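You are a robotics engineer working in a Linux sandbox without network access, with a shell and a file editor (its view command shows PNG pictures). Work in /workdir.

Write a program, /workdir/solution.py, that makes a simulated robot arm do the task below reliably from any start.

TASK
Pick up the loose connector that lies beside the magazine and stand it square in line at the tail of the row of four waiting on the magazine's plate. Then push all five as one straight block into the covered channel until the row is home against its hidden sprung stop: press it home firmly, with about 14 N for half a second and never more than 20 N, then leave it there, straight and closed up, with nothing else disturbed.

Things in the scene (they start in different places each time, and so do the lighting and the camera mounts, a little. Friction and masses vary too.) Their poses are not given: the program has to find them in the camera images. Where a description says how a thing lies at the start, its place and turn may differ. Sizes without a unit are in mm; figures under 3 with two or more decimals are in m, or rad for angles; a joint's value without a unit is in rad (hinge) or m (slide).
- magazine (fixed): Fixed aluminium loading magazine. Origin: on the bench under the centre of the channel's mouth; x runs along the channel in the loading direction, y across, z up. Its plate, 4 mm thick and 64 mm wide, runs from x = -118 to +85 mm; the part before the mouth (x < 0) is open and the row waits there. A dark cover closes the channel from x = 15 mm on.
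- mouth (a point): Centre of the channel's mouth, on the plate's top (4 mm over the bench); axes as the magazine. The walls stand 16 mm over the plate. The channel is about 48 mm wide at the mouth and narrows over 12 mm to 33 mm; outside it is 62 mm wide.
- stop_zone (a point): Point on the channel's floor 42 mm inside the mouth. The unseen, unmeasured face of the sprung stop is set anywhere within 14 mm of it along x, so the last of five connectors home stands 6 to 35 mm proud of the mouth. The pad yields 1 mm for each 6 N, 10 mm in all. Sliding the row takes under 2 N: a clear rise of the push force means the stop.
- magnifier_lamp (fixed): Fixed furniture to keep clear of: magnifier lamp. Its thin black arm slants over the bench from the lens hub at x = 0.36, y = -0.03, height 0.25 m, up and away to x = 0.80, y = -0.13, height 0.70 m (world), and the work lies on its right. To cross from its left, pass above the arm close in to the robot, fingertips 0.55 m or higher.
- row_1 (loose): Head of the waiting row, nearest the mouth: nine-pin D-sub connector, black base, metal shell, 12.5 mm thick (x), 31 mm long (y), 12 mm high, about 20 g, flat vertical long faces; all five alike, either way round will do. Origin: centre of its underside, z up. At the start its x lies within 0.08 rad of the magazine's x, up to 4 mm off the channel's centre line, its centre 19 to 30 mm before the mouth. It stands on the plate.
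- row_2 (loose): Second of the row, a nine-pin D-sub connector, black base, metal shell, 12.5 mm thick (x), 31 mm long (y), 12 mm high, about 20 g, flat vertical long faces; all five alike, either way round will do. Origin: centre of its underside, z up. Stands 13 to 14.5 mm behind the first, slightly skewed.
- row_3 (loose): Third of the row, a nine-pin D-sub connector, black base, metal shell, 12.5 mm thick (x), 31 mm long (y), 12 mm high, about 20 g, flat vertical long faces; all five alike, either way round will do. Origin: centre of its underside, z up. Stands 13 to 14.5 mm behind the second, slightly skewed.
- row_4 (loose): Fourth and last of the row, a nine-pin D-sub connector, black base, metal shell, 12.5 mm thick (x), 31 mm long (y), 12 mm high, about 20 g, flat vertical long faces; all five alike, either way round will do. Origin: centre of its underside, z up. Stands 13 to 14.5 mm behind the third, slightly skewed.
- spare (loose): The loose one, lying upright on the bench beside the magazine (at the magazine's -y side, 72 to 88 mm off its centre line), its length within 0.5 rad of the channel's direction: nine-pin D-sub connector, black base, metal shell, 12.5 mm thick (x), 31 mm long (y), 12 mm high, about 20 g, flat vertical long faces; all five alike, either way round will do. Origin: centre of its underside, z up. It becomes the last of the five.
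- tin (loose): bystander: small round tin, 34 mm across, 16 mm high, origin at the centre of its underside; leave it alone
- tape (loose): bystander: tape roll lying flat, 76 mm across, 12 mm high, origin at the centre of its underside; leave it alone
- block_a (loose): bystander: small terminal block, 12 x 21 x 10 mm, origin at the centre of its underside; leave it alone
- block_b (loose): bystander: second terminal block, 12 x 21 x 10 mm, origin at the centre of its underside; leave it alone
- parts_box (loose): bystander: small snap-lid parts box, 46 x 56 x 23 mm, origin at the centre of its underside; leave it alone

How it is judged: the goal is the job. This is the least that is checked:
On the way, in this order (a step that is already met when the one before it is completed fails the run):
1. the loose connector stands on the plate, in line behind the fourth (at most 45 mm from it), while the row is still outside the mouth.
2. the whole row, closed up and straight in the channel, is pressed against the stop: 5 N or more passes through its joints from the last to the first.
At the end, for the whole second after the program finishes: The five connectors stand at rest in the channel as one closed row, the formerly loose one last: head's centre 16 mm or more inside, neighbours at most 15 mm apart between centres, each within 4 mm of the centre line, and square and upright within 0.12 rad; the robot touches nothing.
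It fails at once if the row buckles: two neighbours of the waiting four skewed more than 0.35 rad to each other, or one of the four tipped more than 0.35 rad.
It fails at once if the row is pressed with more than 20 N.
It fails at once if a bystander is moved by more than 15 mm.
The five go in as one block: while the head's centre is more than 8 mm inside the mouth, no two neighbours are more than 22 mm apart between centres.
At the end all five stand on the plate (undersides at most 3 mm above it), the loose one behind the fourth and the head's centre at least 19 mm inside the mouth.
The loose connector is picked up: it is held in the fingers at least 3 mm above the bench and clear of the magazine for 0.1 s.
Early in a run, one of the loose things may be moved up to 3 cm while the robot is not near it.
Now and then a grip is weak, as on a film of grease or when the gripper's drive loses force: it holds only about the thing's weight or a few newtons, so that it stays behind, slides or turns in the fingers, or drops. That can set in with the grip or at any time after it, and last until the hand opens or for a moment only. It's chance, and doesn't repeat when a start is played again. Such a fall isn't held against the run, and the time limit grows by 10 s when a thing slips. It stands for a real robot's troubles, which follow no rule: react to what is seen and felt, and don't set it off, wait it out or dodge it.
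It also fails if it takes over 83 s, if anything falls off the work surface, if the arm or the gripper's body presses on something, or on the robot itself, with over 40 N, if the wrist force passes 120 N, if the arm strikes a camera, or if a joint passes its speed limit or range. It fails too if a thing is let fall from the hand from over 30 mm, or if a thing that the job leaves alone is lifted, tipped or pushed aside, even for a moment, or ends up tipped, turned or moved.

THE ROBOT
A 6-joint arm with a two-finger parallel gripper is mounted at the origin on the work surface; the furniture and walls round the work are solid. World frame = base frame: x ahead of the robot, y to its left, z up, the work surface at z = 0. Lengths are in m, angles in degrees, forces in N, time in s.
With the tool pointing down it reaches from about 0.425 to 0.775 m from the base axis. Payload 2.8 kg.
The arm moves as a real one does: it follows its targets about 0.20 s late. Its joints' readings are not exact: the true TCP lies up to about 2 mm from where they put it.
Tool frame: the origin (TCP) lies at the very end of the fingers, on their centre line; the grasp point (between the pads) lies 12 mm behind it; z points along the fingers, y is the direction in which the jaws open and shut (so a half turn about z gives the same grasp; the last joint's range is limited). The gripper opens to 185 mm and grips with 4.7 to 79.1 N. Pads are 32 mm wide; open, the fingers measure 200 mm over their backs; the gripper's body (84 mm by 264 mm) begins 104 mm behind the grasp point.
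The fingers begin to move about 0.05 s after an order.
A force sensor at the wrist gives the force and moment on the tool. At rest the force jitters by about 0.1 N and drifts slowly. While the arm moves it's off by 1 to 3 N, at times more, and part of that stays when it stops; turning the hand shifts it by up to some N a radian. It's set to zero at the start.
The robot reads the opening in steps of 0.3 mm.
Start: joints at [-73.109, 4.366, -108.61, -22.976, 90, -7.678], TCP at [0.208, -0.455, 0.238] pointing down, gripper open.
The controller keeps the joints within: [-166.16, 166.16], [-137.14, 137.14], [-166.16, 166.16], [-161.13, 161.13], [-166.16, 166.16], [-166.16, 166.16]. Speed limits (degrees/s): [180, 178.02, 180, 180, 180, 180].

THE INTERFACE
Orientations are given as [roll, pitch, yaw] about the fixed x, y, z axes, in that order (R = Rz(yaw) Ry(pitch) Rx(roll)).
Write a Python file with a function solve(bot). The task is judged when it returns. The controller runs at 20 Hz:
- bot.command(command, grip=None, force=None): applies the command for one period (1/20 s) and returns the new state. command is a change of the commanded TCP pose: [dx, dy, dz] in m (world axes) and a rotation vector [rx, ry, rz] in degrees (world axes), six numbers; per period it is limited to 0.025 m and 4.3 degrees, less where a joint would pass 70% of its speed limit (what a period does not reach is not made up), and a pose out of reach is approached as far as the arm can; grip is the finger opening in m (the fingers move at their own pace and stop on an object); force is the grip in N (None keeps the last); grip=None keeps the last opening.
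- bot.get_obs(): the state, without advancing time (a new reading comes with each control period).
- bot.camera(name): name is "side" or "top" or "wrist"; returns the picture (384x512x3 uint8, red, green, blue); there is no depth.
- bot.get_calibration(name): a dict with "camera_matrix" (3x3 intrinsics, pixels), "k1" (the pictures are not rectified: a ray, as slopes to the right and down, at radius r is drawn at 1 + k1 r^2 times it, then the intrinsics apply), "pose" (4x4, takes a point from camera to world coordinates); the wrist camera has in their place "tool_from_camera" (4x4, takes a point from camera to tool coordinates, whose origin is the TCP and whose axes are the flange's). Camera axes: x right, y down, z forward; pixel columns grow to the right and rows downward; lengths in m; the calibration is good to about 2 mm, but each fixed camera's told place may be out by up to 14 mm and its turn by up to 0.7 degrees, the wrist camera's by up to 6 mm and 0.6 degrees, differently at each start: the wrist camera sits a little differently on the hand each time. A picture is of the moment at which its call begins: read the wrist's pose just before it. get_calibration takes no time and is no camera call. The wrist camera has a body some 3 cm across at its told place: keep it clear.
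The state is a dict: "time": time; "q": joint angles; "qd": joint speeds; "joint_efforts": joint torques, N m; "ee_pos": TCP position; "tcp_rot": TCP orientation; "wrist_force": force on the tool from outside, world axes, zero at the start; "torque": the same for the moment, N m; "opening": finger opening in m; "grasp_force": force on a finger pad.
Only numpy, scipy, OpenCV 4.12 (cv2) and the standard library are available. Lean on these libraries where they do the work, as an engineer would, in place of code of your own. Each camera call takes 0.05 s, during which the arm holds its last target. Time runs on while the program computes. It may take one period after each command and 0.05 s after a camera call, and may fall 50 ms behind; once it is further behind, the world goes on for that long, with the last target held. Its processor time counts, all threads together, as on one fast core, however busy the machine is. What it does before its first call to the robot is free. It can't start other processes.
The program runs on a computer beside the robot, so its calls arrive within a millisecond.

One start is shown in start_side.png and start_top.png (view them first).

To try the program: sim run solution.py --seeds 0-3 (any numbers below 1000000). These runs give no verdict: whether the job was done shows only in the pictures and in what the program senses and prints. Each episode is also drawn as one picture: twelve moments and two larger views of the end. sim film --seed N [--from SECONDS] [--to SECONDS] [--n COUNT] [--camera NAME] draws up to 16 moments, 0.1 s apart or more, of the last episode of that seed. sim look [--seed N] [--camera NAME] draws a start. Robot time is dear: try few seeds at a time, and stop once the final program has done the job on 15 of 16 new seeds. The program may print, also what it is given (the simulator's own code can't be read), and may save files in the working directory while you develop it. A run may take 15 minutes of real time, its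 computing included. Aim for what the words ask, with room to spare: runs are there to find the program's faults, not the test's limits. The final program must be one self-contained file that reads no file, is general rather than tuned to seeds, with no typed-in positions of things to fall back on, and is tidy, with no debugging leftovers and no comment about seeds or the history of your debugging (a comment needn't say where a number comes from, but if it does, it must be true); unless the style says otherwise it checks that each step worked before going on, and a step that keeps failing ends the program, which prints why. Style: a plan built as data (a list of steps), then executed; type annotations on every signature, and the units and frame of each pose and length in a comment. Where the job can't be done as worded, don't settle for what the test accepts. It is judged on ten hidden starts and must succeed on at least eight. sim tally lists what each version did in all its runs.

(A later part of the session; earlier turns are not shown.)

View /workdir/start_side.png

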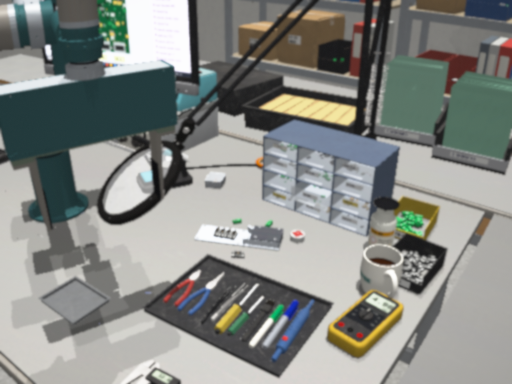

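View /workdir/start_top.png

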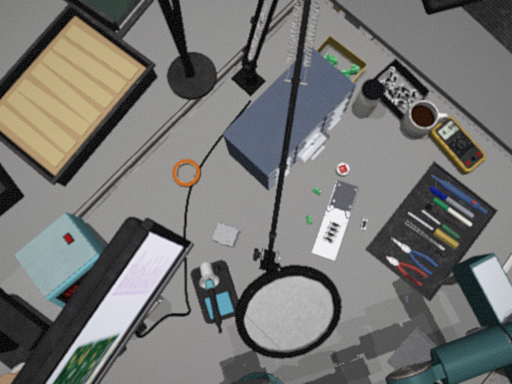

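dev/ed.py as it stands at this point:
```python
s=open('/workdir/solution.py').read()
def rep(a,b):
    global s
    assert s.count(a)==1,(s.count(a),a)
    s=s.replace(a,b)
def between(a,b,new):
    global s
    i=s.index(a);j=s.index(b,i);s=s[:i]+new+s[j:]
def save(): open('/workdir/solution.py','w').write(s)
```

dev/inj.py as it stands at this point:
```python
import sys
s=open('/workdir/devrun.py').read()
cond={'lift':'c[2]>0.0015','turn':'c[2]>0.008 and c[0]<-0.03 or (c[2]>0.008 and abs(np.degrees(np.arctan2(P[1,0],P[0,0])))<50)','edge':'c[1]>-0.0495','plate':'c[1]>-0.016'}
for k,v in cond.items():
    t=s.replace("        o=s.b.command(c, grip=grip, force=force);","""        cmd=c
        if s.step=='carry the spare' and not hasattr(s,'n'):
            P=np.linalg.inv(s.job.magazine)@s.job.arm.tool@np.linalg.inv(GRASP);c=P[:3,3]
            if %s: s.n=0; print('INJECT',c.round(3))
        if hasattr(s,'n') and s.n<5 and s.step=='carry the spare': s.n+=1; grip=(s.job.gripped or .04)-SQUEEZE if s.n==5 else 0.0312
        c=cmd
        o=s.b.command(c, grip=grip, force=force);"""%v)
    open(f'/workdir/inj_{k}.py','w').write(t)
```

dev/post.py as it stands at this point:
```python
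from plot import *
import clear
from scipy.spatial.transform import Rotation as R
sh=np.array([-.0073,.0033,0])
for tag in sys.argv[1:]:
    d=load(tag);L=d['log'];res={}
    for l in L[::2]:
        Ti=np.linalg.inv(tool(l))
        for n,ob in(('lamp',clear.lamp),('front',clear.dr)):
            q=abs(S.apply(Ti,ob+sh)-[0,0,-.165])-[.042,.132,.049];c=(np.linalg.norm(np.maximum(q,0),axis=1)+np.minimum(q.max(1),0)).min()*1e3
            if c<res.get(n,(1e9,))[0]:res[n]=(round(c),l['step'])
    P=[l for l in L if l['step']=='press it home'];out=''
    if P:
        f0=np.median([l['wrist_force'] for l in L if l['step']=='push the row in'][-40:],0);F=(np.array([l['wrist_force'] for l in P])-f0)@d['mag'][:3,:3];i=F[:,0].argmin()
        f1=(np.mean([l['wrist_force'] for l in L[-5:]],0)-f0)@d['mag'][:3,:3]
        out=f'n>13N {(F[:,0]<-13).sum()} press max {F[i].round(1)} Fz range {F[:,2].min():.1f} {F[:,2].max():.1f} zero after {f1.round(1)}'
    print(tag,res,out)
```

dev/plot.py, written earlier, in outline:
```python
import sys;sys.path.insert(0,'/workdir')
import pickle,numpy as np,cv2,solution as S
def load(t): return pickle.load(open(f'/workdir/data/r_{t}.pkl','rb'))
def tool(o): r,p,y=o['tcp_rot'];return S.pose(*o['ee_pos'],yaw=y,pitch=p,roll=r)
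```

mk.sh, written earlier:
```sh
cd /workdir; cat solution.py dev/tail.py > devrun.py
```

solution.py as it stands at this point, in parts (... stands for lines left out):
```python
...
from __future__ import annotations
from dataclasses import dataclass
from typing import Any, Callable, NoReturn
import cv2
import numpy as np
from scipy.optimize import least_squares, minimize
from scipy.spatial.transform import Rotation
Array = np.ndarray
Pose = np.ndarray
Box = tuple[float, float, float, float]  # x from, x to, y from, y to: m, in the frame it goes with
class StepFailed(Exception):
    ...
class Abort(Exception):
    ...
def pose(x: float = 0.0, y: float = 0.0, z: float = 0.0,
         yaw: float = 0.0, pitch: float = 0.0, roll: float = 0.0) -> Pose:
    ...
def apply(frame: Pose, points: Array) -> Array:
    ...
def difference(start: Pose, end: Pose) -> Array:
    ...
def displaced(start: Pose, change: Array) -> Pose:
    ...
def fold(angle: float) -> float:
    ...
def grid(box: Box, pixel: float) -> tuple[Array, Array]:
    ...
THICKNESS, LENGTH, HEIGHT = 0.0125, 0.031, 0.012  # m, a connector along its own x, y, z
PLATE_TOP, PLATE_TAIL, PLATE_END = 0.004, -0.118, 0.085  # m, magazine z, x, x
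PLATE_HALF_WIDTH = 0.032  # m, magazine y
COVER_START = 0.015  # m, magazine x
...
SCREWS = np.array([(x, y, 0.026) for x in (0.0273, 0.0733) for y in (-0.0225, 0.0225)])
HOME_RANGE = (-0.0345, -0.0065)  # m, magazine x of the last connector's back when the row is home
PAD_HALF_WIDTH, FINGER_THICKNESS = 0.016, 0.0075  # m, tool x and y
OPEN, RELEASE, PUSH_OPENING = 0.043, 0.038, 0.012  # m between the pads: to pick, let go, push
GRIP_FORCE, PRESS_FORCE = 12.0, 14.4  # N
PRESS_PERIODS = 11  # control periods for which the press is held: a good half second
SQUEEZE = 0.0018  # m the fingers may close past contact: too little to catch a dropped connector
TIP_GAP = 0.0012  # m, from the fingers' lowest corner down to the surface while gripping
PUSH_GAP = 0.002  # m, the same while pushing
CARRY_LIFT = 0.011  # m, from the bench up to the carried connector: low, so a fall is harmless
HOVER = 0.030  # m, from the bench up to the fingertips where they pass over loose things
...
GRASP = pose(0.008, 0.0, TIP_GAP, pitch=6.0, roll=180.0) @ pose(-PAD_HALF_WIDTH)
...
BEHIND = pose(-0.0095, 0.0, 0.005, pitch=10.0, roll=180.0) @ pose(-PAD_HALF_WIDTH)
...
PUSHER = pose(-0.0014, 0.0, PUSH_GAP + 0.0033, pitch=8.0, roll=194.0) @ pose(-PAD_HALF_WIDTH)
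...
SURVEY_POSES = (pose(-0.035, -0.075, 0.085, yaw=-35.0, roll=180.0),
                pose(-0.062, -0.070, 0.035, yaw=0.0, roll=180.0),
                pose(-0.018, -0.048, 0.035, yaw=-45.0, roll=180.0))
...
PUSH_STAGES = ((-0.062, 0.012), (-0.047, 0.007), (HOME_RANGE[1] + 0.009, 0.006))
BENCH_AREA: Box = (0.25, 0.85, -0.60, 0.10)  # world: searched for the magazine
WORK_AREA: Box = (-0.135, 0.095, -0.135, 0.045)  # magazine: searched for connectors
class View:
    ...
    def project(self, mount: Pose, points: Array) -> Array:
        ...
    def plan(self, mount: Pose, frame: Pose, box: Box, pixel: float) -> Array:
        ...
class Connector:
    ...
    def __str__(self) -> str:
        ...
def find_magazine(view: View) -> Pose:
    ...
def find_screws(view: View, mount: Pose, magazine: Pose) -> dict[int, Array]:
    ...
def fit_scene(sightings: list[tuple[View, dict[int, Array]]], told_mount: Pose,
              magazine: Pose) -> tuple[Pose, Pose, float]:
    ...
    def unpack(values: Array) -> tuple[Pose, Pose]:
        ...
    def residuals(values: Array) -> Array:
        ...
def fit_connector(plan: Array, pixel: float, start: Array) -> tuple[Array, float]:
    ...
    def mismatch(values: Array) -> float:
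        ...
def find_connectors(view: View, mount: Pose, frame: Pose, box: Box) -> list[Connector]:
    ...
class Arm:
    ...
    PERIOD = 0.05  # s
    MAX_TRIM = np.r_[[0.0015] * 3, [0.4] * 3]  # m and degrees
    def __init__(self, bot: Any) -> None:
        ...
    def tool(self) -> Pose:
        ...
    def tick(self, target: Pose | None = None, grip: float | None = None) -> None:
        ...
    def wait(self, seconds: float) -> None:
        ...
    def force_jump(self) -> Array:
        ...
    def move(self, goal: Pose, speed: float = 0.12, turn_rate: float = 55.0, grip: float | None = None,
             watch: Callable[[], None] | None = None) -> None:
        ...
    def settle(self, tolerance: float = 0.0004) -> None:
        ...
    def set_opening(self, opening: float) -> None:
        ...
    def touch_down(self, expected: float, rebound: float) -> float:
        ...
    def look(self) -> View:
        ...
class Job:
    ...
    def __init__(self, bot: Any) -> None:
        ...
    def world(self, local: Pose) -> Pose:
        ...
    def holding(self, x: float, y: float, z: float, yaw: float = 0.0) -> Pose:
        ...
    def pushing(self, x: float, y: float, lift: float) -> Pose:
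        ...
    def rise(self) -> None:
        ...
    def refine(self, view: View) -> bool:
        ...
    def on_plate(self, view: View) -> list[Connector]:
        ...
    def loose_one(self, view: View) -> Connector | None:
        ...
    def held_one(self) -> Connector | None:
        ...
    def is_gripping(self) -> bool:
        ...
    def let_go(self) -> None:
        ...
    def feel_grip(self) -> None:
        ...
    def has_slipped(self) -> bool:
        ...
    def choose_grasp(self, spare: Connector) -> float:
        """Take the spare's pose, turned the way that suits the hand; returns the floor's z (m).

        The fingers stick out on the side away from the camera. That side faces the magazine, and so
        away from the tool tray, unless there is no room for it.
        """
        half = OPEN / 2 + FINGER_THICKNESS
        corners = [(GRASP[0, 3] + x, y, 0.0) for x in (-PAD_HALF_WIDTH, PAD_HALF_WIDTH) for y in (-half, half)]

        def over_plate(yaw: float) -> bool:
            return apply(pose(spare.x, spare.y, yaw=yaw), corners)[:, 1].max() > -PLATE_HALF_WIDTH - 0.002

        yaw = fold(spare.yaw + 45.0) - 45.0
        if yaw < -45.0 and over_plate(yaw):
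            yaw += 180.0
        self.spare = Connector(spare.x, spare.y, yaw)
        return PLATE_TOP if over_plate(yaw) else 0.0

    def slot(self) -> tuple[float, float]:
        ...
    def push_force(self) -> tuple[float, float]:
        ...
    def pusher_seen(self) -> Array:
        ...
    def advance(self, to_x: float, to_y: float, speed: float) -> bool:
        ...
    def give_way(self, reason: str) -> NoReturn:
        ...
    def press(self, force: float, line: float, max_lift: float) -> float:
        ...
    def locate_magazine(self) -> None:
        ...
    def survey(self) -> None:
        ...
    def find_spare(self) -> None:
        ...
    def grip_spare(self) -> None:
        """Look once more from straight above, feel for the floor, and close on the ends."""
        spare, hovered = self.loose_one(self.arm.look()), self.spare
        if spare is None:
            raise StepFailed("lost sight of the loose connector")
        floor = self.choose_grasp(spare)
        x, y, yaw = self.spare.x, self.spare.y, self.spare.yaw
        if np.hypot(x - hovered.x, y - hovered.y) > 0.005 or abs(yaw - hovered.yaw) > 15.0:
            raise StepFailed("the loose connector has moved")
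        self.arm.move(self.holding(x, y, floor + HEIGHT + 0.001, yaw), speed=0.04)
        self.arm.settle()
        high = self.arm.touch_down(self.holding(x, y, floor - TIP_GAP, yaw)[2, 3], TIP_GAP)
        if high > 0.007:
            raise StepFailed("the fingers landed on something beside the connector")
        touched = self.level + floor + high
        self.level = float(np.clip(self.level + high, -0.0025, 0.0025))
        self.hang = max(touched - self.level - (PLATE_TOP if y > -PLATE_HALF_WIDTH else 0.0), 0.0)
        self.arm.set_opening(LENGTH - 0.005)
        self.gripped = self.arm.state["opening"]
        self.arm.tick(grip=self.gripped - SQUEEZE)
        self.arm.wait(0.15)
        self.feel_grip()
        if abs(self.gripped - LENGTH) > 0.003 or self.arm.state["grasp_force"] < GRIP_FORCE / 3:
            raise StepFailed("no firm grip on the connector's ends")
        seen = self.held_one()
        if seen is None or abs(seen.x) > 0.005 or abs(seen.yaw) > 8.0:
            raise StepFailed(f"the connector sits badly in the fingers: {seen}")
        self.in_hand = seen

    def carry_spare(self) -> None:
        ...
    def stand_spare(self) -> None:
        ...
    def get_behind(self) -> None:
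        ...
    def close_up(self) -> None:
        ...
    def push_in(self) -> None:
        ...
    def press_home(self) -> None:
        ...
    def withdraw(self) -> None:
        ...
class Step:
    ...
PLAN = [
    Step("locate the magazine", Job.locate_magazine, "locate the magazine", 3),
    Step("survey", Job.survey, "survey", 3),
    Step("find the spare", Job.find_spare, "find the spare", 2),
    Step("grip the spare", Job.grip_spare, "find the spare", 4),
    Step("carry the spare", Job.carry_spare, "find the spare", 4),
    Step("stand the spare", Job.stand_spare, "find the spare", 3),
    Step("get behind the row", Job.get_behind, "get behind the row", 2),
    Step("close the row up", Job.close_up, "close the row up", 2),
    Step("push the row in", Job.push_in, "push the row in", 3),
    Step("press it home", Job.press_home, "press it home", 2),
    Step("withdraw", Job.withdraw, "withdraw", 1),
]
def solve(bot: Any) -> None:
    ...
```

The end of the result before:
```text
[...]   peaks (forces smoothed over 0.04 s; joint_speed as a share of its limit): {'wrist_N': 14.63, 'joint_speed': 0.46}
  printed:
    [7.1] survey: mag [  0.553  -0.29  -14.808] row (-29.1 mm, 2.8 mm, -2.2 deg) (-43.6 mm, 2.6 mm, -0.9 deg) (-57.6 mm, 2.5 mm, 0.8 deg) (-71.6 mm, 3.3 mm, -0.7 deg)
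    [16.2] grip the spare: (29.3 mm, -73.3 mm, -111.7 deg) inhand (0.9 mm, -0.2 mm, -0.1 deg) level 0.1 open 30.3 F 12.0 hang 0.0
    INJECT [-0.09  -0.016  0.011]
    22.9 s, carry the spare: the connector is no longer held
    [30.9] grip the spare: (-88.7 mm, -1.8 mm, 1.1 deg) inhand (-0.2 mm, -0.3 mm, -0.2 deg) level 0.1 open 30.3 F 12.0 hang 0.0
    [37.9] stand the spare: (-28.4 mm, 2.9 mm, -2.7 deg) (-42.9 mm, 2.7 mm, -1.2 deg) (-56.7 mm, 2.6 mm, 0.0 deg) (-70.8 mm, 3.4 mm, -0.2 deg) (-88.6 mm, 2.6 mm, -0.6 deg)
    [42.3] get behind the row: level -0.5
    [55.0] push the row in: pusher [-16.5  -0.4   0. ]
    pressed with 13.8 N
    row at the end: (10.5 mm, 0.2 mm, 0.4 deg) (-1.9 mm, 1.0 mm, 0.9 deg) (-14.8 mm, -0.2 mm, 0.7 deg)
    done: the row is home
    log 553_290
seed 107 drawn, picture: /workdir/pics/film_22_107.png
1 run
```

```bash
cd /workdir/dev; python3 - <<'E'
from ed import *
between("        high = self.arm.touch_down(self.holding(x, y, floor - TIP_GAP","        self.arm.set_opening(LENGTH - 0.005)","""        stands_on = PLATE_TOP if y > -PLATE_HALF_WIDTH else 0.0
        gap = TIP_GAP if stands_on == floor else 0.0002  # beside the plate, grip as low as it allows
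        high = self.arm.touch_down(self.holding(x, y, floor - TIP_GAP, yaw)[2, 3], gap)
        if high > 0.007:
            raise StepFailed("the fingers landed on something beside the connector")
        tips = self.level + floor + high + gap  # m, world z of the fingers' lowest corner
        self.level = float(np.clip(self.level + high, -0.0025, 0.0025))
        self.hang = max(tips - (self.level + stands_on + TIP_GAP), 0.0)
""")
save()
E
sh mk.sh; cd ..; python3 dev/inj.py; sed 's/if yaw < -45.0 and over_plate(yaw):/if yaw < -45.0:/' devrun.py > inj_flip.py; sim run inj_flip.py --seeds 109; sim run inj_edge.py --seeds 110; cd dev; python3 post.py $(ls -t ../data | head -2 | sed 's/r_//;s/.pkl//'); cat ../solution.py | sed -n '255,700p'; awk 'length>110' ../solution.py
```

```text
seed 109: ran (54.86 s, 5.21 s of it while the program computed)
  peaks (forces smoothed over 0.04 s; joint_speed as a share of its limit): {'wrist_N': 14.75, 'joint_speed': 0.47}
  printed:
    [7.3] survey: mag [  0.562  -0.292 -22.582] row (-25.1 mm, 4.3 mm, 0.4 deg) (-38.4 mm, 3.7 mm, 1.0 deg) (-51.5 mm, 2.6 mm, 2.3 deg) (-65.0 mm, 1.5 mm, 2.1 deg)
    [17.5] grip the spare: (38.0 mm, -87.2 mm, 108.7 deg) inhand (0.1 mm, 0.1 mm, 0.3 deg) level 0.1 open 30.3 F 12.0 hang 0.0
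    [28.2] stand the spare: (-24.3 mm, 3.9 mm, 1.1 deg) (-37.8 mm, 3.4 mm, 0.9 deg) (-50.9 mm, 2.3 mm, 1.7 deg) (-64.7 mm, 1.2 mm, 3.0 deg) (-85.5 mm, 1.5 mm, 0.6 deg)
    [32.6] get behind the row: level -0.5
    [45.7] push the row in: pusher [-13.7  -0.3   0. ]
    pressed with 13.9 N
    row at the end: (0.7 mm, -0.3 mm, 0.2 deg) (-11.9 mm, 0.1 mm, 0.8 deg)
    done: the row is home
    log 562_292
seed 109 drawn, picture: /workdir/pics/film_23_109.png
1 run
seed 110: ran (30.42 s, 4.07 s of it while the program computed)
  peaks (forces smoothed over 0.04 s; joint_speed as a share of its limit): {'wrist_N': 59.04, 'joint_speed': 0.45}
  printed:
    [6.9] survey: mag [  0.578  -0.299 -19.323] row (-30.0 mm, -0.3 mm, -2.6 deg) (-44.5 mm, 0.5 mm, -1.4 deg) (-58.5 mm, 1.3 mm, -2.6 deg) (-71.6 mm, 2.6 mm, -1.0 deg)
    [15.0] grip the spare: (10.0 mm, -77.9 mm, -76.4 deg) inhand (0.1 mm, -0.2 mm, -0.1 deg) level 0.0 open 30.3 F 12.0 hang 0.0
    INJECT [-0.09  -0.049  0.011]
    20.4 s, carry the spare: the connector is no longer held
    [28.4] grip the spare: (-90.9 mm, -43.2 mm, 6.9 deg) inhand (0.2 mm, -1.8 mm, 1.0 deg) level -0.1 open 33.7 F 23.0 hang 3.0
    29.1 s, carry the spare: the hand ran into something
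    stopped: could not carry the spare
    log 578_299
seed 110 drawn, picture: /workdir/pics/film_24_110.png
1 run
578_299 {'lamp': (134, 'find the spare'), 'front': (8, 'grip the spare')} 
562_292 {'lamp': (120, 'get behind the row'), 'front': (12, 'grip the spare')} n>13N 41 press max [-14.2  -0.6   2.2] Fz range -0.0 6.8 zero after [0.5 0.1 0.1]
    gold = cv2.GaussianBlur(plan[..., 0] - blue, (0, 0), 2.5)
    gold = cv2.morphologyEx(gold, cv2.MORPH_TOPHAT, np.ones((27, 27)))
    pins = cv2.GaussianBlur(np.sqrt(dark * gold), (0, 0), 2.0)  # gold pins in a black insert
    nearby = cv2.dilate(pins, np.ones((27, 27)))
    blobs = ((nearby > 0.2) & (pins > 0.55 * nearby)).astype(np.uint8)
    found = []
    for outline in cv2.findContours(blobs, cv2.RETR_EXTERNAL, cv2.CHAIN_APPROX_NONE)[0]:
        if not 30e-6 < cv2.contourArea(outline) * pixel ** 2 < 150e-6:
            continue
        (column, row), _, yaw = cv2.fitEllipse(outline)
        (column, row, yaw), score = fit_connector(blue, pixel, np.array([column, row, yaw]))
        if score > 0.76:
            found.append(Connector(box[0] + column * pixel, box[2] + row * pixel, fold(yaw)))
    return sorted(found, key=lambda connector: -connector.x)


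# ---------------------------------------------------------------- the arm

class Arm:
    """Pose targets, guarded moves and force readings on top of the robot's interface."""

    PERIOD = 0.05  # s
    MAX_TRIM = np.r_[[0.0015] * 3, [0.4] * 3]  # m and degrees

    def __init__(self, bot: Any) -> None:
        self.bot = bot
        self.state = bot.get_obs()
        self.target = self.tool  # world: where the tool should be
        self.sent = self.tool  # world: the sum of the commands so far
        self.trim = np.zeros(6)  # m and degrees, world axes: added to cancel the standing error
        self.forces = [self.state["wrist_force"]]  # N, world axes, one per period

    @property
    def tool(self) -> Pose:
        """Measured world pose of the tool."""
        roll, pitch, yaw = self.state["tcp_rot"]
        return pose(*self.state["ee_pos"], yaw=yaw, pitch=pitch, roll=roll)

    def tick(self, target: Pose | None = None, grip: float | None = None) -> None:
        """Run one period towards a world pose and a finger opening (m); None keeps the last."""
        if target is not None:
            self.target = target
        goal = displaced(self.target, self.trim)
        self.state = self.bot.command(difference(self.sent, goal), grip=grip, force=GRIP_FORCE)
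        self.sent = goal
        self.forces.append(self.state["wrist_force"])

    def wait(self, seconds: float) -> None:
        for _ in range(round(seconds / self.PERIOD)):
            self.tick()

    def force_jump(self) -> Array:
        """Change of the wrist force (N, world axes) over the last half second: free of drift."""
        return self.forces[-1] - np.median(self.forces[-14:][:7], axis=0)

    def move(self, goal: Pose, speed: float = 0.12, turn_rate: float = 55.0, grip: float | None = None,
             watch: Callable[[], None] | None = None) -> None:
        """Go straight to a world pose at a mean speed (m/s, degrees/s); back off from a knock."""
        start, change = self.target, difference(self.target, goal)
        seconds = max(np.linalg.norm(change[:3]) / speed, np.linalg.norm(change[3:]) / turn_rate, 0.25)
        shares = (1.0 - np.cos(np.linspace(0.0, np.pi, int(seconds / self.PERIOD) + 2)[1:])) / 2.0
        trail = [self.tool]
        for share in shares:
            self.tick(displaced(start, change * share), grip)
            trail.append(self.tool)
            if np.linalg.norm(self.force_jump()) > 15.0:
                for earlier in trail[::-1][:6]:
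                    self.tick(earlier)
                raise Abort("the hand ran into something")
            if watch:
                watch()

    def settle(self, tolerance: float = 0.0004) -> None:
        """Wait until the tool rests within `tolerance` (m) of its target, trimming the error away."""
        self.wait(0.35)
        for _ in range(24):
            before = self.state["ee_pos"]
            self.tick()
            error = difference(self.tool, self.target)
            if np.linalg.norm(self.state["ee_pos"] - before) < 0.0002:
                if np.linalg.norm(error[:3]) < tolerance:
                    return
                self.trim = np.clip(self.trim + 0.12 * error, -self.MAX_TRIM, self.MAX_TRIM)

    def set_opening(self, opening: float) -> None:
        """Move the fingers gently to `opening` (m), or until they stop on something."""
        start = self.state["opening"]
        for width in np.linspace(start, opening, int(abs(opening - start) / 0.002) + 2):
            self.tick(grip=width)
        self.wait(0.2)

    def touch_down(self, expected: float, rebound: float) -> float:
        """Sink until contact, expected at TCP world height `expected` (m), and rise by `rebound` (m).

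        Returns how much higher (m) than expected the contact was.
        """
        self.forces = self.forces[-3:]  # forget earlier contacts
        while self.force_jump()[2] < 2.0:
            height = self.target[2, 3] - expected
            if height < -0.006:
                raise StepFailed("found no surface below the hand")
            speed = 0.010 if height > 0.003 else 0.0028
            self.tick(pose(z=-speed * self.PERIOD) @ self.target)
        contact = self.tool[2, 3]
        goal = pose(z=contact + rebound - self.target[2, 3]) @ self.target
        for _ in range(16):  # joint friction holds the hand down unless the target overshoots
            short = goal[2, 3] - self.tool[2, 3]
            self.tick(pose(z=max(short, 0.0)) @ goal)
            if short < 0.0005:
                break
        self.tick(goal)
        self.wait(0.2)
        return contact - expected

    def look(self) -> View:
        """A wrist picture with the tool's pose at that moment."""
        self.state = self.bot.get_obs()
        tool = self.tool
        return View(self.bot.camera("wrist"), self.bot.get_calibration("wrist"), tool)


# ---------------------------------------------------------------- the job

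class Job:
    """What is known about the scene, and the steps that act on it."""

    def __init__(self, bot: Any) -> None:
        self.bot = bot
        self.arm = Arm(bot)
        self.told_mount = bot.get_calibration("wrist")["tool_from_camera"]  # camera in the tool frame
        self.mount = self.told_mount  # the same, as fitted
        self.magazine = np.eye(4)  # world
        self.level = 0.0  # m, world z that the arm reads where it touches the bench
        self.sightings: list[tuple[View, dict[int, Array]]] = []
        self.surveys = 0
        self.row: list[Connector] = []  # magazine frame, head first
        self.spare = Connector(0.0, 0.0, 0.0)  # magazine frame; its yaw is that of the grasp
        self.in_hand = Connector(0.0, 0.0, 0.0)  # as seen when gripped, nominal connector frame
        self.gripped: float | None = None  # m, opening at which the fingers met the connector
        self.hang = 0.0  # m, how much lower than planned the connector sits in the fingers
        self.pusher = np.zeros(3)  # m: magazine x and y of the pusher frame, and its lift off the plate
        self.sliding = np.zeros(3)  # N, world axes: the wrist's reading while the row slides freely

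    # -- helpers

    def world(self, local: Pose) -> Pose:
        """World pose, as the arm reads it, of a pose in the magazine frame."""
        return pose(z=self.level) @ self.magazine @ local

    def holding(self, x: float, y: float, z: float, yaw: float = 0.0) -> Pose:
        """World pose of the tool that holds a connector at this pose in the magazine frame."""
        return self.world(pose(x, y, z + self.hang, yaw) @ GRASP)

    def pushing(self, x: float, y: float, lift: float) -> Pose:
        """World pose of the tool with the pusher at magazine x, y and `lift` over the plate (m)."""
        return self.world(pose(x, y, PLATE_TOP + lift) @ PUSHER)

    def rise(self) -> None:
        """Bring the fingertips straight up to where they clear all loose things."""
        height = self.level + HOVER - self.arm.target[2, 3]
        if height > 0.001:
            self.arm.move(pose(z=height) @ self.arm.target, speed=0.05)

    def refine(self, view: View) -> bool:
        """Add a view's screws to the fit of camera and magazine; False if they are not seen or misfit."""
        screws = find_screws(view, self.mount, self.magazine)
        if len(screws) < (2 if self.sightings else 3):
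            return False
        mount, magazine, rms = fit_scene([*self.sightings, (view, screws)], self.told_mount, self.magazine)
        if rms > 0.5:
            return False
        self.sightings.append((view, screws))
        self.mount, self.magazine = mount, magazine
        return True

    def on_plate(self, view: View) -> list[Connector]:
        """The connectors seen in the lane before the cover, head first, in the magazine frame."""
        lane = (PLATE_TAIL - 0.005, COVER_START, -0.030, 0.030)
        return find_connectors(view, self.mount, self.magazine @ pose(z=PLATE_TOP), lane)

    def loose_one(self, view: View) -> Connector | None:
        """The connector that is not one of the row, on the bench or the plate (magazine frame)."""
        for seen in find_connectors(view, self.mount, self.magazine, WORK_AREA):
            if all(np.hypot(seen.x - other.x, seen.y - other.y) > 0.007 for other in self.row):
                if abs(seen.y) > PLATE_HALF_WIDTH:
                    return seen
                box = (seen.x - 0.02, seen.x + 0.02, seen.y - 0.02, seen.y + 0.02)
                near = find_connectors(view, self.mount, self.magazine @ pose(z=PLATE_TOP), box)
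                return min(near, key=lambda c: np.hypot(c.x - seen.x, c.y - seen.y), default=None)
        return None

    def held_one(self) -> Connector | None:
        """The connector as seen between the fingers, relative to where it should be held."""
        view = self.arm.look()
        frame = view.carrier @ np.linalg.inv(GRASP)
        seen = find_connectors(view, self.mount, frame, (-0.016, 0.016, -0.022, 0.022))
        return min(seen, key=lambda connector: abs(connector.x), default=None)

    def is_gripping(self) -> bool:
        return self.gripped is not None and abs(self.arm.state["opening"] - self.gripped) < SQUEEZE / 2

    def let_go(self) -> None:
        """Open the fingers round the connector."""
        self.arm.set_opening(RELEASE)
        self.gripped, self.hang = None, 0.0

    def feel_grip(self) -> None:
        if not self.is_gripping():
            raise StepFailed("the connector is no longer held")

    def has_slipped(self) -> bool:
        seen = self.held_one()
        return (seen is None or abs(seen.x - self.in_hand.x) > 0.0012
                or abs(seen.yaw - self.in_hand.yaw) > 6.0)

    def choose_grasp(self, spare: Connector) -> float:
        """Take the spare's pose, turned the way that suits the hand; returns the floor's z (m).

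        The fingers stick out on the side away from the camera. That side faces the magazine, and so
        away from the tool tray, unless there is no room for it.
        """
        half = OPEN / 2 + FINGER_THICKNESS
        corners = [(GRASP[0, 3] + x, y, 0.0) for x in (-PAD_HALF_WIDTH, PAD_HALF_WIDTH) for y in (-half, half)]

        def over_plate(yaw: float) -> bool:
            return apply(pose(spare.x, spare.y, yaw=yaw), corners)[:, 1].max() > -PLATE_HALF_WIDTH - 0.002

        yaw = fold(spare.yaw + 45.0) - 45.0
        if yaw < -45.0 and over_plate(yaw):
            yaw += 180.0
        self.spare = Connector(spare.x, spare.y, yaw)
        return PLATE_TOP if over_plate(yaw) else 0.0

    def slot(self) -> tuple[float, float]:
        """Magazine x, y (m) at which to stand the spare: in line, fingers clear of the fourth."""
        fourth = self.row[3]
        return min(fourth.x - 0.018, -0.086), fourth.y

    def push_force(self) -> tuple[float, float]:
        """Force (N) with which the fingers push along the channel and down, over that of sliding."""
        force = self.arm.state["wrist_force"] - self.sliding
        return -float(force @ self.magazine[:3, 0]), float(force[2])

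    def pusher_seen(self) -> Array:
        """Magazine x, y (m) of the pusher frame according to the joints."""
        return (np.linalg.inv(self.magazine) @ self.arm.tool @ np.linalg.inv(PUSHER))[:2, 3]

    def advance(self, to_x: float, to_y: float, speed: float) -> bool:
        """Push to magazine x, edging to y (m), at `speed` (m/s); stop with False if the force rises.

        The sideways slope is small enough for friction to take the whole row along.
        """
        step = speed * Arm.PERIOD
        while self.pusher[0] < to_x:
            self.pusher += step, np.clip(to_y - self.pusher[1], -0.22 * step, 0.22 * step), 0.0
            self.arm.tick(self.pushing(*self.pusher))
            self.sliding = np.median(self.arm.forces[-40:], axis=0)
            if self.push_force()[0] > 4.5:
                return False
        return True

    def give_way(self, reason: str) -> NoReturn:
        """Take the load off a row that has caught on something, and fail the step."""
        self.pusher[0] = self.pusher_seen()[0] - 0.003
        self.arm.tick(self.pushing(*self.pusher))
        self.arm.wait(1.2)
        raise StepFailed(reason)

    def press(self, force: float, line: float, max_lift: float) -> float:
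        """One period of control towards `force` (N) along the channel; returns the force felt.

        The hand keeps to magazine y = `line` (m), so as not to drag the last connector aside. The arm
        sags under the load, so its target rises, by up to `max_lift` (m), until it hardly bears down.
        """
        along, down = self.push_force()
        self.pusher[0] += np.clip(3.5e-5 * (force - along), -0.00014, 0.0002)
        self.pusher[1] = line + 0.8 * (line - self.pusher_seen()[1])
        self.pusher[2] = np.clip(self.pusher[2] + 3e-5 * (down - 2.0), 0.0, max_lift)
        self.arm.tick(self.pushing(*self.pusher))
        return along

    # -- steps

    def locate_magazine(self) -> None:
        view = View(self.bot.camera("top"), self.bot.get_calibration("top"), np.eye(4))
        self.magazine = find_magazine(view)

    def survey(self) -> None:
        """Fit the magazine and the wrist camera's mount from close by, and measure the row."""
        shift = pose(x=0.009 * self.surveys)  # a repeat casts the hand's shadow elsewhere
        self.surveys += 1
        views, turns = [], []
        for local in SURVEY_POSES:
            self.arm.move(self.world(shift @ local), speed=0.15, grip=0.0)
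            self.arm.settle(0.001)
            views.append(self.arm.look())
            if self.refine(views[-1]):
                turns.append(self.arm.state["tcp_rot"][2])
        if not turns or np.ptp(turns) < 30.0:
            raise StepFailed("did not see the cover's screws from two sides")
        rows = [[c for c in self.on_plate(view) if abs(c.y) < 0.012] for view in views[:2]]
        rows = [row for row in rows if len(row) == 4]
        if not rows:
            raise StepFailed("did not see a row of four on the plate")
        self.row = rows[-1]

    def find_spare(self) -> None:
        """With an empty hand, find the loose connector and hover over it."""
        if self.is_gripping():
            self.arm.touch_down(self.holding(0.0, 0.0, 0.0)[2, 3], 0.0)
        if self.gripped is not None:
            self.let_go()
        self.rise()
        for local in (None, *SURVEY_POSES):
            if local is not None:
                self.arm.move(self.world(local))
            self.arm.settle(0.001)
            if spare := self.loose_one(self.arm.look()):
                break
        else:
            raise StepFailed("no upright loose connector near the magazine")
        self.choose_grasp(spare)
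        self.arm.move(self.holding(spare.x, spare.y, HOVER, self.spare.yaw), grip=OPEN)
        self.arm.settle(0.001)

    def grip_spare(self) -> None:
        """Look once more from straight above, feel for the floor, and close on the ends."""
        spare, hovered = self.loose_one(self.arm.look()), self.spare
        if spare is None:
            raise StepFailed("lost sight of the loose connector")
        floor = self.choose_grasp(spare)
        x, y, yaw = self.spare.x, self.spare.y, self.spare.yaw
        if np.hypot(x - hovered.x, y - hovered.y) > 0.005 or abs(yaw - hovered.yaw) > 15.0:
            raise StepFailed("the loose connector has moved")
        self.arm.move(self.holding(x, y, floor + HEIGHT + 0.001, yaw), speed=0.04)
        self.arm.settle()
        stands_on = PLATE_TOP if y > -PLATE_HALF_WIDTH else 0.0
        gap = TIP_GAP if stands_on == floor else 0.0002  # beside the plate, grip as low as it allows
        high = self.arm.touch_down(self.holding(x, y, floor - TIP_GAP, yaw)[2, 3], gap)
        if high > 0.007:
            raise StepFailed("the fingers landed on something beside the connector")
        tips = self.level + floor + high + gap  # m, world z of the fingers' lowest corner
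        self.level = float(np.clip(self.level + high, -0.0025, 0.0025))
        self.hang = max(tips - (self.level + stands_on + TIP_GAP), 0.0)
        self.arm.set_opening(LENGTH - 0.005)
        self.gripped = self.arm.state["opening"]
        self.arm.tick(grip=self.gripped - SQUEEZE)
        self.arm.wait(0.15)
        self.feel_grip()
        if abs(self.gripped - LENGTH) > 0.003 or self.arm.state["grasp_force"] < GRIP_FORCE / 3:
            raise StepFailed("no firm grip on the connector's ends")
        seen = self.held_one()
        if seen is None or abs(seen.x) > 0.005 or abs(seen.yaw) > 8.0:
            raise StepFailed(f"the connector sits badly in the fingers: {seen}")
        self.in_hand = seen

    def carry_spare(self) -> None:
        """Carry it low round the row to just above its place, checking the grip on the way."""
        x, y, yaw = self.spare.x, self.spare.y, self.spare.yaw
        slot_x, slot_y = self.slot()
        route = [(x, y, yaw)]  # magazine frame: m, m, degrees
        if x > -0.060 and y > -0.066:
            route.append((x, -0.070, yaw))
        if x > 0.0 or abs(yaw) > 30.0:
            route.append((0.005, -0.076, 0.0))
        route.append((slot_x, max(route[-1][1], -0.050), 0.0))
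        for index, (x, y, yaw) in enumerate(route):
            self.arm.move(self.holding(x, y, CARRY_LIFT, yaw), speed=0.06 if index else 0.025,
                          turn_rate=45.0, watch=self.feel_grip)
            if index in (0, len(route) - 1):
                self.arm.wait(0.3)
                if self.has_slipped():
                    raise StepFailed("the connector slipped in the fingers")
        self.arm.move(self.holding(slot_x, slot_y, CARRY_LIFT), speed=0.045, watch=self.feel_grip)
        self.arm.settle()

    def stand_spare(self) -> None:
        """Set it down on the plate, let go, and see that it stands in line."""
        x, y = self.slot()
        self.arm.touch_down(self.holding(x, y, PLATE_TOP)[2, 3], 0.0002)
        self.let_go()
        self.arm.move(self.world(pose(x, y, PLATE_TOP) @ BEHIND), speed=0.025)
        self.arm.settle(0.001)
        seen = self.on_plate(self.arm.look())
        if len(seen) != 5:
            raise StepFailed(f"see {len(seen)} connectors on the plate, not five")
        self.row, self.spare = seen[:4], seen[4]
        if (abs(self.spare.y - self.row[3].y) > 0.003 or abs(self.spare.yaw) > 6.0
                or self.row[3].x - self.spare.x > 0.040):
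            raise StepFailed(f"the connector stands out of line at {self.spare}")

    def get_behind(self) -> None:
        """Make a pusher of the fingers behind the row, just clear of the plate."""
        x, y = self.spare.x - THICKNESS / 2 - 0.003, self.spare.y
        self.arm.move(self.world(pose(self.spare.x, y, PLATE_TOP) @ BEHIND), speed=0.025)
        self.arm.move(self.pushing(x, y, 0.003), turn_rate=15.0, grip=PUSH_OPENING)
        self.arm.settle()
        high = self.arm.touch_down(self.pushing(x, y, -PUSH_GAP)[2, 3], PUSH_GAP)
        if abs(self.level + high) > 0.005:
            raise StepFailed("the fingers did not come down on the plate")
        self.level += high
        self.pusher = np.array([x, y, 0.0])

    def close_up(self) -> None:
        """Push the gaps out of the row, until the head is about to move."""
        self.pusher[0] += 0.003  # the hand swerves as its joints reverse: get that over before contact
        self.arm.move(self.pushing(*self.pusher), speed=0.012)
        self.arm.wait(0.6)
        if not self.advance(self.row[0].x - 4.5 * THICKNESS, self.pusher[1], 0.015):
            self.give_way("the row resisted while closing up")

    def push_in(self) -> None:
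        """Slide the row in as far as the stop, steering its tail onto the centre line by eye."""
        for to_x, speed in PUSH_STAGES:
            if self.pusher[0] >= to_x:
                continue
            self.arm.wait(0.3)
            tail = self.on_plate(self.arm.look())[-3:]
            if not tail:
                raise StepFailed("lost sight of the row")
            if not self.advance(to_x, self.pusher[1] - np.mean([c.y for c in tail]), speed):
                break
        else:
            raise Abort("felt no stop where it must be")
        if self.pusher_seen()[0] < HOME_RANGE[0] - 0.001:
            self.give_way("the row caught short of the stop")

    def press_home(self) -> None:
        """Raise the force to PRESS_FORCE, hold it, then let the stop's spring ease the row back."""
        line, held = self.pusher[1], []
        for _ in range(160):
            force = self.press(PRESS_FORCE, line, 0.004)
            held = [*held, force] if abs(force - PRESS_FORCE) < 0.8 else []
            if len(held) > PRESS_PERIODS or self.pusher_seen()[0] > PUSH_STAGES[-1][0]:
                break
        for _ in range(100):
            force = self.press(-10.0, line, 0.004 * np.clip(force / PRESS_FORCE, 0.0, 1.0))
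            if force < 0.3:
                break
        self.arm.wait(0.2)
        if len(held) <= PRESS_PERIODS:
            raise StepFailed("the press did not reach a steady force")
        print(f"pressed with {np.mean(held):.1f} N")

    def withdraw(self) -> None:
        """Back away, and see that what shows of the row is straight, closed up and home."""
        corners = [(GRASP[0, 3] + x, y, 0.0) for x in (-PAD_HALF_WIDTH, PAD_HALF_WIDTH) for y in (-half, half)]
```

```bash
cd /workdir/dev; python3 - <<'E'
from plot import *
np.set_printoptions(precision=2,suppress=True,linewidth=170)
d=load('578_299');Rm=d['mag'][:3,:3]
for l in d['log'][-70:]:
    P=np.linalg.inv(d['mag'])@tool(l)@np.linalg.inv(S.GRASP);Q=np.linalg.inv(d['mag'])@l['target']@np.linalg.inv(S.GRASP)
    print(round(l['time'],2),l['step'][:5],P[:3,3]*1e3,Q[:3,3]*1e3,l['wrist_force']@Rm,round(l['opening']*1e3,1),round(l['grasp_force'],1))
ims=[cv2.resize(s[3][150:280,180:320,::-1],None,fx=3.6,fy=3.6,interpolation=2) for s in d['shots'][-3:]]
cv2.imwrite('../m.png',(255*(np.hstack(ims)/255)**.7).astype(np.uint8))
E
```

View /workdir/m.png

```text
25.5 grip  [-91.17 -43.18  13.03] [-90.91 -43.21  11.5 ] [-0.41  3.5  -0.1 ] 43.1 0.0
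25.55 grip  [-91.2  -43.17  12.53] [-90.91 -43.21  11.  ] [-0.2   3.26 -0.29] 43.1 0.0
25.6 grip  [-91.16 -43.18  12.06] [-90.91 -43.21  10.5 ] [-0.33  3.29 -0.13] 43.1 0.0
25.65 grip  [-91.17 -43.19  11.55] [-90.91 -43.21  10.  ] [-0.46  3.26 -0.27] 43.1 0.0
25.7 grip  [-91.15 -43.18  11.06] [-90.91 -43.21   9.5 ] [-0.6   3.13 -0.36] 43.1 0.0
25.75 grip  [-91.16 -43.17  10.56] [-90.91 -43.21   9.  ] [-0.38  3.27 -0.33] 43.1 0.0
25.8 grip  [-91.17 -43.17  10.06] [-90.91 -43.21   8.5 ] [-0.26  3.27 -0.2 ] 43.1 0.0
25.85 grip  [-91.16 -43.18   9.58] [-90.91 -43.21   8.  ] [-0.13  3.41 -0.25] 43.1 0.0
25.9 grip  [-91.16 -43.18   9.06] [-90.91 -43.21   7.5 ] [-0.27  3.25 -0.08] 43.1 0.0
25.95 grip  [-91.15 -43.19   8.58] [-90.91 -43.21   7.  ] [-0.34  3.37 -0.24] 43.1 0.0
26.0 grip  [-91.15 -43.18   8.07] [-90.91 -43.21   6.5 ] [-0.29  3.08 -0.26] 43.1 0.0
26.05 grip  [-91.14 -43.19   7.58] [-90.91 -43.21   6.  ] [-0.49  3.06  0.01] 43.1 0.0
26.1 grip  [-91.15 -43.18   7.07] [-90.91 -43.21   5.5 ] [-0.63  3.39 -0.42] 43.1 0.0
26.15 grip  [-91.15 -43.17   6.57] [-90.91 -43.21   5.36] [-0.42  3.2   0.03] 43.1 0.0
26.2 grip  [-91.16 -43.18   6.09] [-90.91 -43.21   5.22] [-0.36  3.28 -0.16] 43.1 0.0
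26.25 grip  [-91.21 -43.16   5.64] [-90.91 -43.21   5.08] [-0.62  3.19 -0.17] 43.1 0.0
26.3 grip  [-91.22 -43.15   5.33] [-90.91 -43.21   4.94] [-0.67  3.26 -0.07] 43.1 0.0
26.35 grip  [-91.21 -43.16   5.11] [-90.91 -43.21   4.8 ] [-0.65  3.28 -0.09] 43.1 0.0
26.4 grip  [-91.18 -43.15   4.92] [-90.91 -43.21   4.66] [-0.42  3.18 -0.14] 43.1 0.0
26.45 grip  [-91.17 -43.18   4.77] [-90.91 -43.21   4.52] [-0.54  3.55 -0.16] 43.1 0.0
26.5 grip  [-91.14 -43.17   4.65] [-90.91 -43.21   4.38] [-0.55  3.32 -0.18] 43.1 0.0
26.55 grip  [-91.13 -43.2    4.52] [-90.91 -43.21   4.24] [-0.33  3.27  0.01] 43.1 0.0
26.6 grip  [-91.12 -43.19   4.37] [-90.91 -43.21   4.1 ] [-0.24  3.31 -0.13] 43.1 0.0
26.65 grip  [-91.14 -43.19   4.21] [-90.91 -43.21   3.96] [-0.53  3.11 -0.16] 43.1 0.0
26.7 grip  [-91.15 -43.19   4.08] [-90.91 -43.21   3.82] [-0.39  3.32 -0.06] 43.1 0.0
26.75 grip  [-91.16 -43.18   3.9 ] [-90.91 -43.21   3.68] [-0.29  3.34 -0.12] 43.1 0.0
26.8 grip  [-91.16 -43.17   3.76] [-90.91 -43.21   3.54] [-0.3   3.29 -0.36] 43.1 0.0
26.85 grip  [-91.14 -43.19   3.64] [-90.91 -43.21   3.4 ] [-0.39  3.24 -0.21] 43.1 0.0
26.9 grip  [-91.14 -43.2    3.5 ] [-90.91 -43.21   3.26] [-0.29  3.22 -0.21] 43.1 0.0
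26.95 grip  [-91.15 -43.19   3.35] [-90.91 -43.21   3.12] [-0.18  3.26 -0.11] 43.1 0.0
27.0 grip  [-91.15 -43.18   3.21] [-90.91 -43.21   2.98] [-0.28  3.32 -0.37] 43.1 0.0
27.05 grip  [-91.14 -43.2    3.07] [-90.91 -43.21   2.84] [-0.2   3.24 -0.35] 43.1 0.0
27.1 grip  [-91.15 -43.16   2.91] [-90.91 -43.21   2.7 ] [-0.32  3.39 -0.3 ] 43.1 0.0
27.15 grip  [-91.11 -43.2    2.82] [-90.91 -43.21   2.56] [-0.93  3.52  0.86] 43.1 0.6
27.2 grip  [-91.08 -43.19   2.73] [-90.91 -43.21   2.42] [-2.    3.85  2.72] 43.1 1.5
27.25 grip  [-91.06 -43.25   2.69] [-90.91 -43.21   3.13] [-3.17  4.01  4.48] 43.1 2.4
27.3 grip  [-91.07 -43.21   2.66] [-90.91 -43.21   2.93] [-3.73  4.18  5.33] 43.1 2.8
27.35 grip  [-91.04 -43.23   2.67] [-90.91 -43.21   2.93] [-3.51  4.1   5.51] 43.1 2.8
27.4 grip  [-91.06 -43.21   2.67] [-90.91 -43.21   2.93] [-3.48  4.11  5.45] 43.1 2.8
27.45 grip  [-91.05 -43.2    2.66] [-90.91 -43.21   2.93] [-3.49  4.    5.47] 43.1 2.8
27.5 grip  [-91.03 -43.21   2.68] [-90.91 -43.21   2.93] [-3.57  4.15  5.47] 43.1 2.8
27.55 grip  [-91.05 -43.22   2.66] [-90.91 -43.21   2.93] [-3.6   4.15  5.39] 43.1 2.8
27.6 grip  [-91.06 -43.21   2.66] [-90.91 -43.21   2.93] [-3.53  3.88  5.4 ] 43.1 2.8
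27.65 grip  [-91.02 -42.76   2.59] [-90.91 -43.21   2.93] [-6.96  7.36  7.85] 41.8 3.9
27.7 grip  [-91.06 -42.09   2.43] [-90.91 -43.21   2.93] [-9.17 10.69 12.03] 40.2 6.3
27.75 grip  [-91.11 -41.21   2.24] [-90.91 -43.21   2.93] [-14.04  14.83  19.5 ] 38.4 9.9
27.8 grip  [-91.17 -40.35   2.07] [-90.91 -43.21   2.93] [-20.27  19.06  28.35] 36.8 14.4
27.85 grip  [-91.18 -39.5    1.95] [-90.91 -43.21   2.93] [-26.8   22.73  38.59] 34.9 19.6
27.9 grip  [-91.23 -39.07   1.89] [-90.91 -43.21   2.93] [-29.64  23.21  44.11] 34.0 22.2
27.95 grip  [-91.21 -38.93   1.89] [-90.91 -43.21   2.93] [-31.29  23.    45.42] 33.7 22.9
28.0 grip  [-91.23 -38.91   1.86] [-90.91 -43.21   2.93] [-31.41  22.87  45.73] 33.7 23.0
28.05 grip  [-91.21 -38.88   1.87] [-90.91 -43.21   2.93] [-31.42  22.77  45.85] 33.7 23.0
28.1 grip  [-91.23 -38.9    1.86] [-90.91 -43.21   2.93] [-31.45  22.67  45.8 ] 33.7 23.0
28.15 grip  [-91.22 -38.91   1.87] [-90.91 -43.21   2.93] [-31.39  22.79  45.85] 33.7 23.0
28.2 grip  [-91.21 -38.88   1.87] [-90.91 -43.21   2.93] [-31.34  22.79  45.87] 33.7 23.0
28.25 grip  [-91.22 -38.91   1.87] [-90.91 -43.21   2.93] [-31.4   22.85  45.71] 33.7 23.0
28.3 grip  [-91.22 -38.91   1.88] [-90.91 -43.21   2.93] [-31.56  22.87  45.76] 33.7 23.0
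28.35 grip  [-91.22 -38.9    1.88] [-90.91 -43.21   2.93] [-31.26  22.73  45.82] 33.7 23.0
28.4 grip  [-91.23 -38.88   1.86] [-90.91 -43.21   2.93] [-31.43  22.85  45.93] 33.7 23.0
28.62 carry [-91.22 -38.89   1.88] [-90.91 -43.21   3.26] [-31.38  22.72  45.76] 33.7 23.0
28.67 carry [-91.23 -38.89   1.87] [-90.91 -43.21   4.22] [-31.39  22.84  45.89] 33.7 23.0
28.72 carry [-91.21 -38.9    1.89] [-90.91 -43.21   5.68] [-31.39  22.78  45.79] 33.7 23.0
28.77 carry [-91.22 -38.86   1.98] [-90.91 -43.21   7.47] [-28.69  23.21  37.07] 33.4 18.6
28.82 carry [-91.34 -38.52   2.11] [-90.91 -43.21   9.38] [-18.82  22.09  24.86] 32.8 12.7
28.87 carry [-91.33 -39.37   2.72] [-91.34 -38.52   2.11] [-0.35  2.69  0.55] 32.1 0.3
28.92 carry [-91.56 -40.14   3.03] [-91.22 -38.86   1.98] [-0.08  2.78  0.35] 32.1 0.0
28.97 carry [-91.6  -40.1    2.98] [-91.21 -38.9    1.89] [-0.25  2.86  0.05] 31.8 0.0
29.02 carry [-91.54 -40.03   3.01] [-91.23 -38.89   1.87] [-0.31  2.85  0.14] 31.8 0.1
29.07 carry [-91.38 -39.57   2.99] [-91.22 -38.89   1.88] [-0.48  3.11 -0.02] 31.8 0.1
29.12 carry [-91.3  -39.25   2.94] [-91.23 -38.88   1.86] [0.06 3.   0.3 ] 31.8 0.1
```

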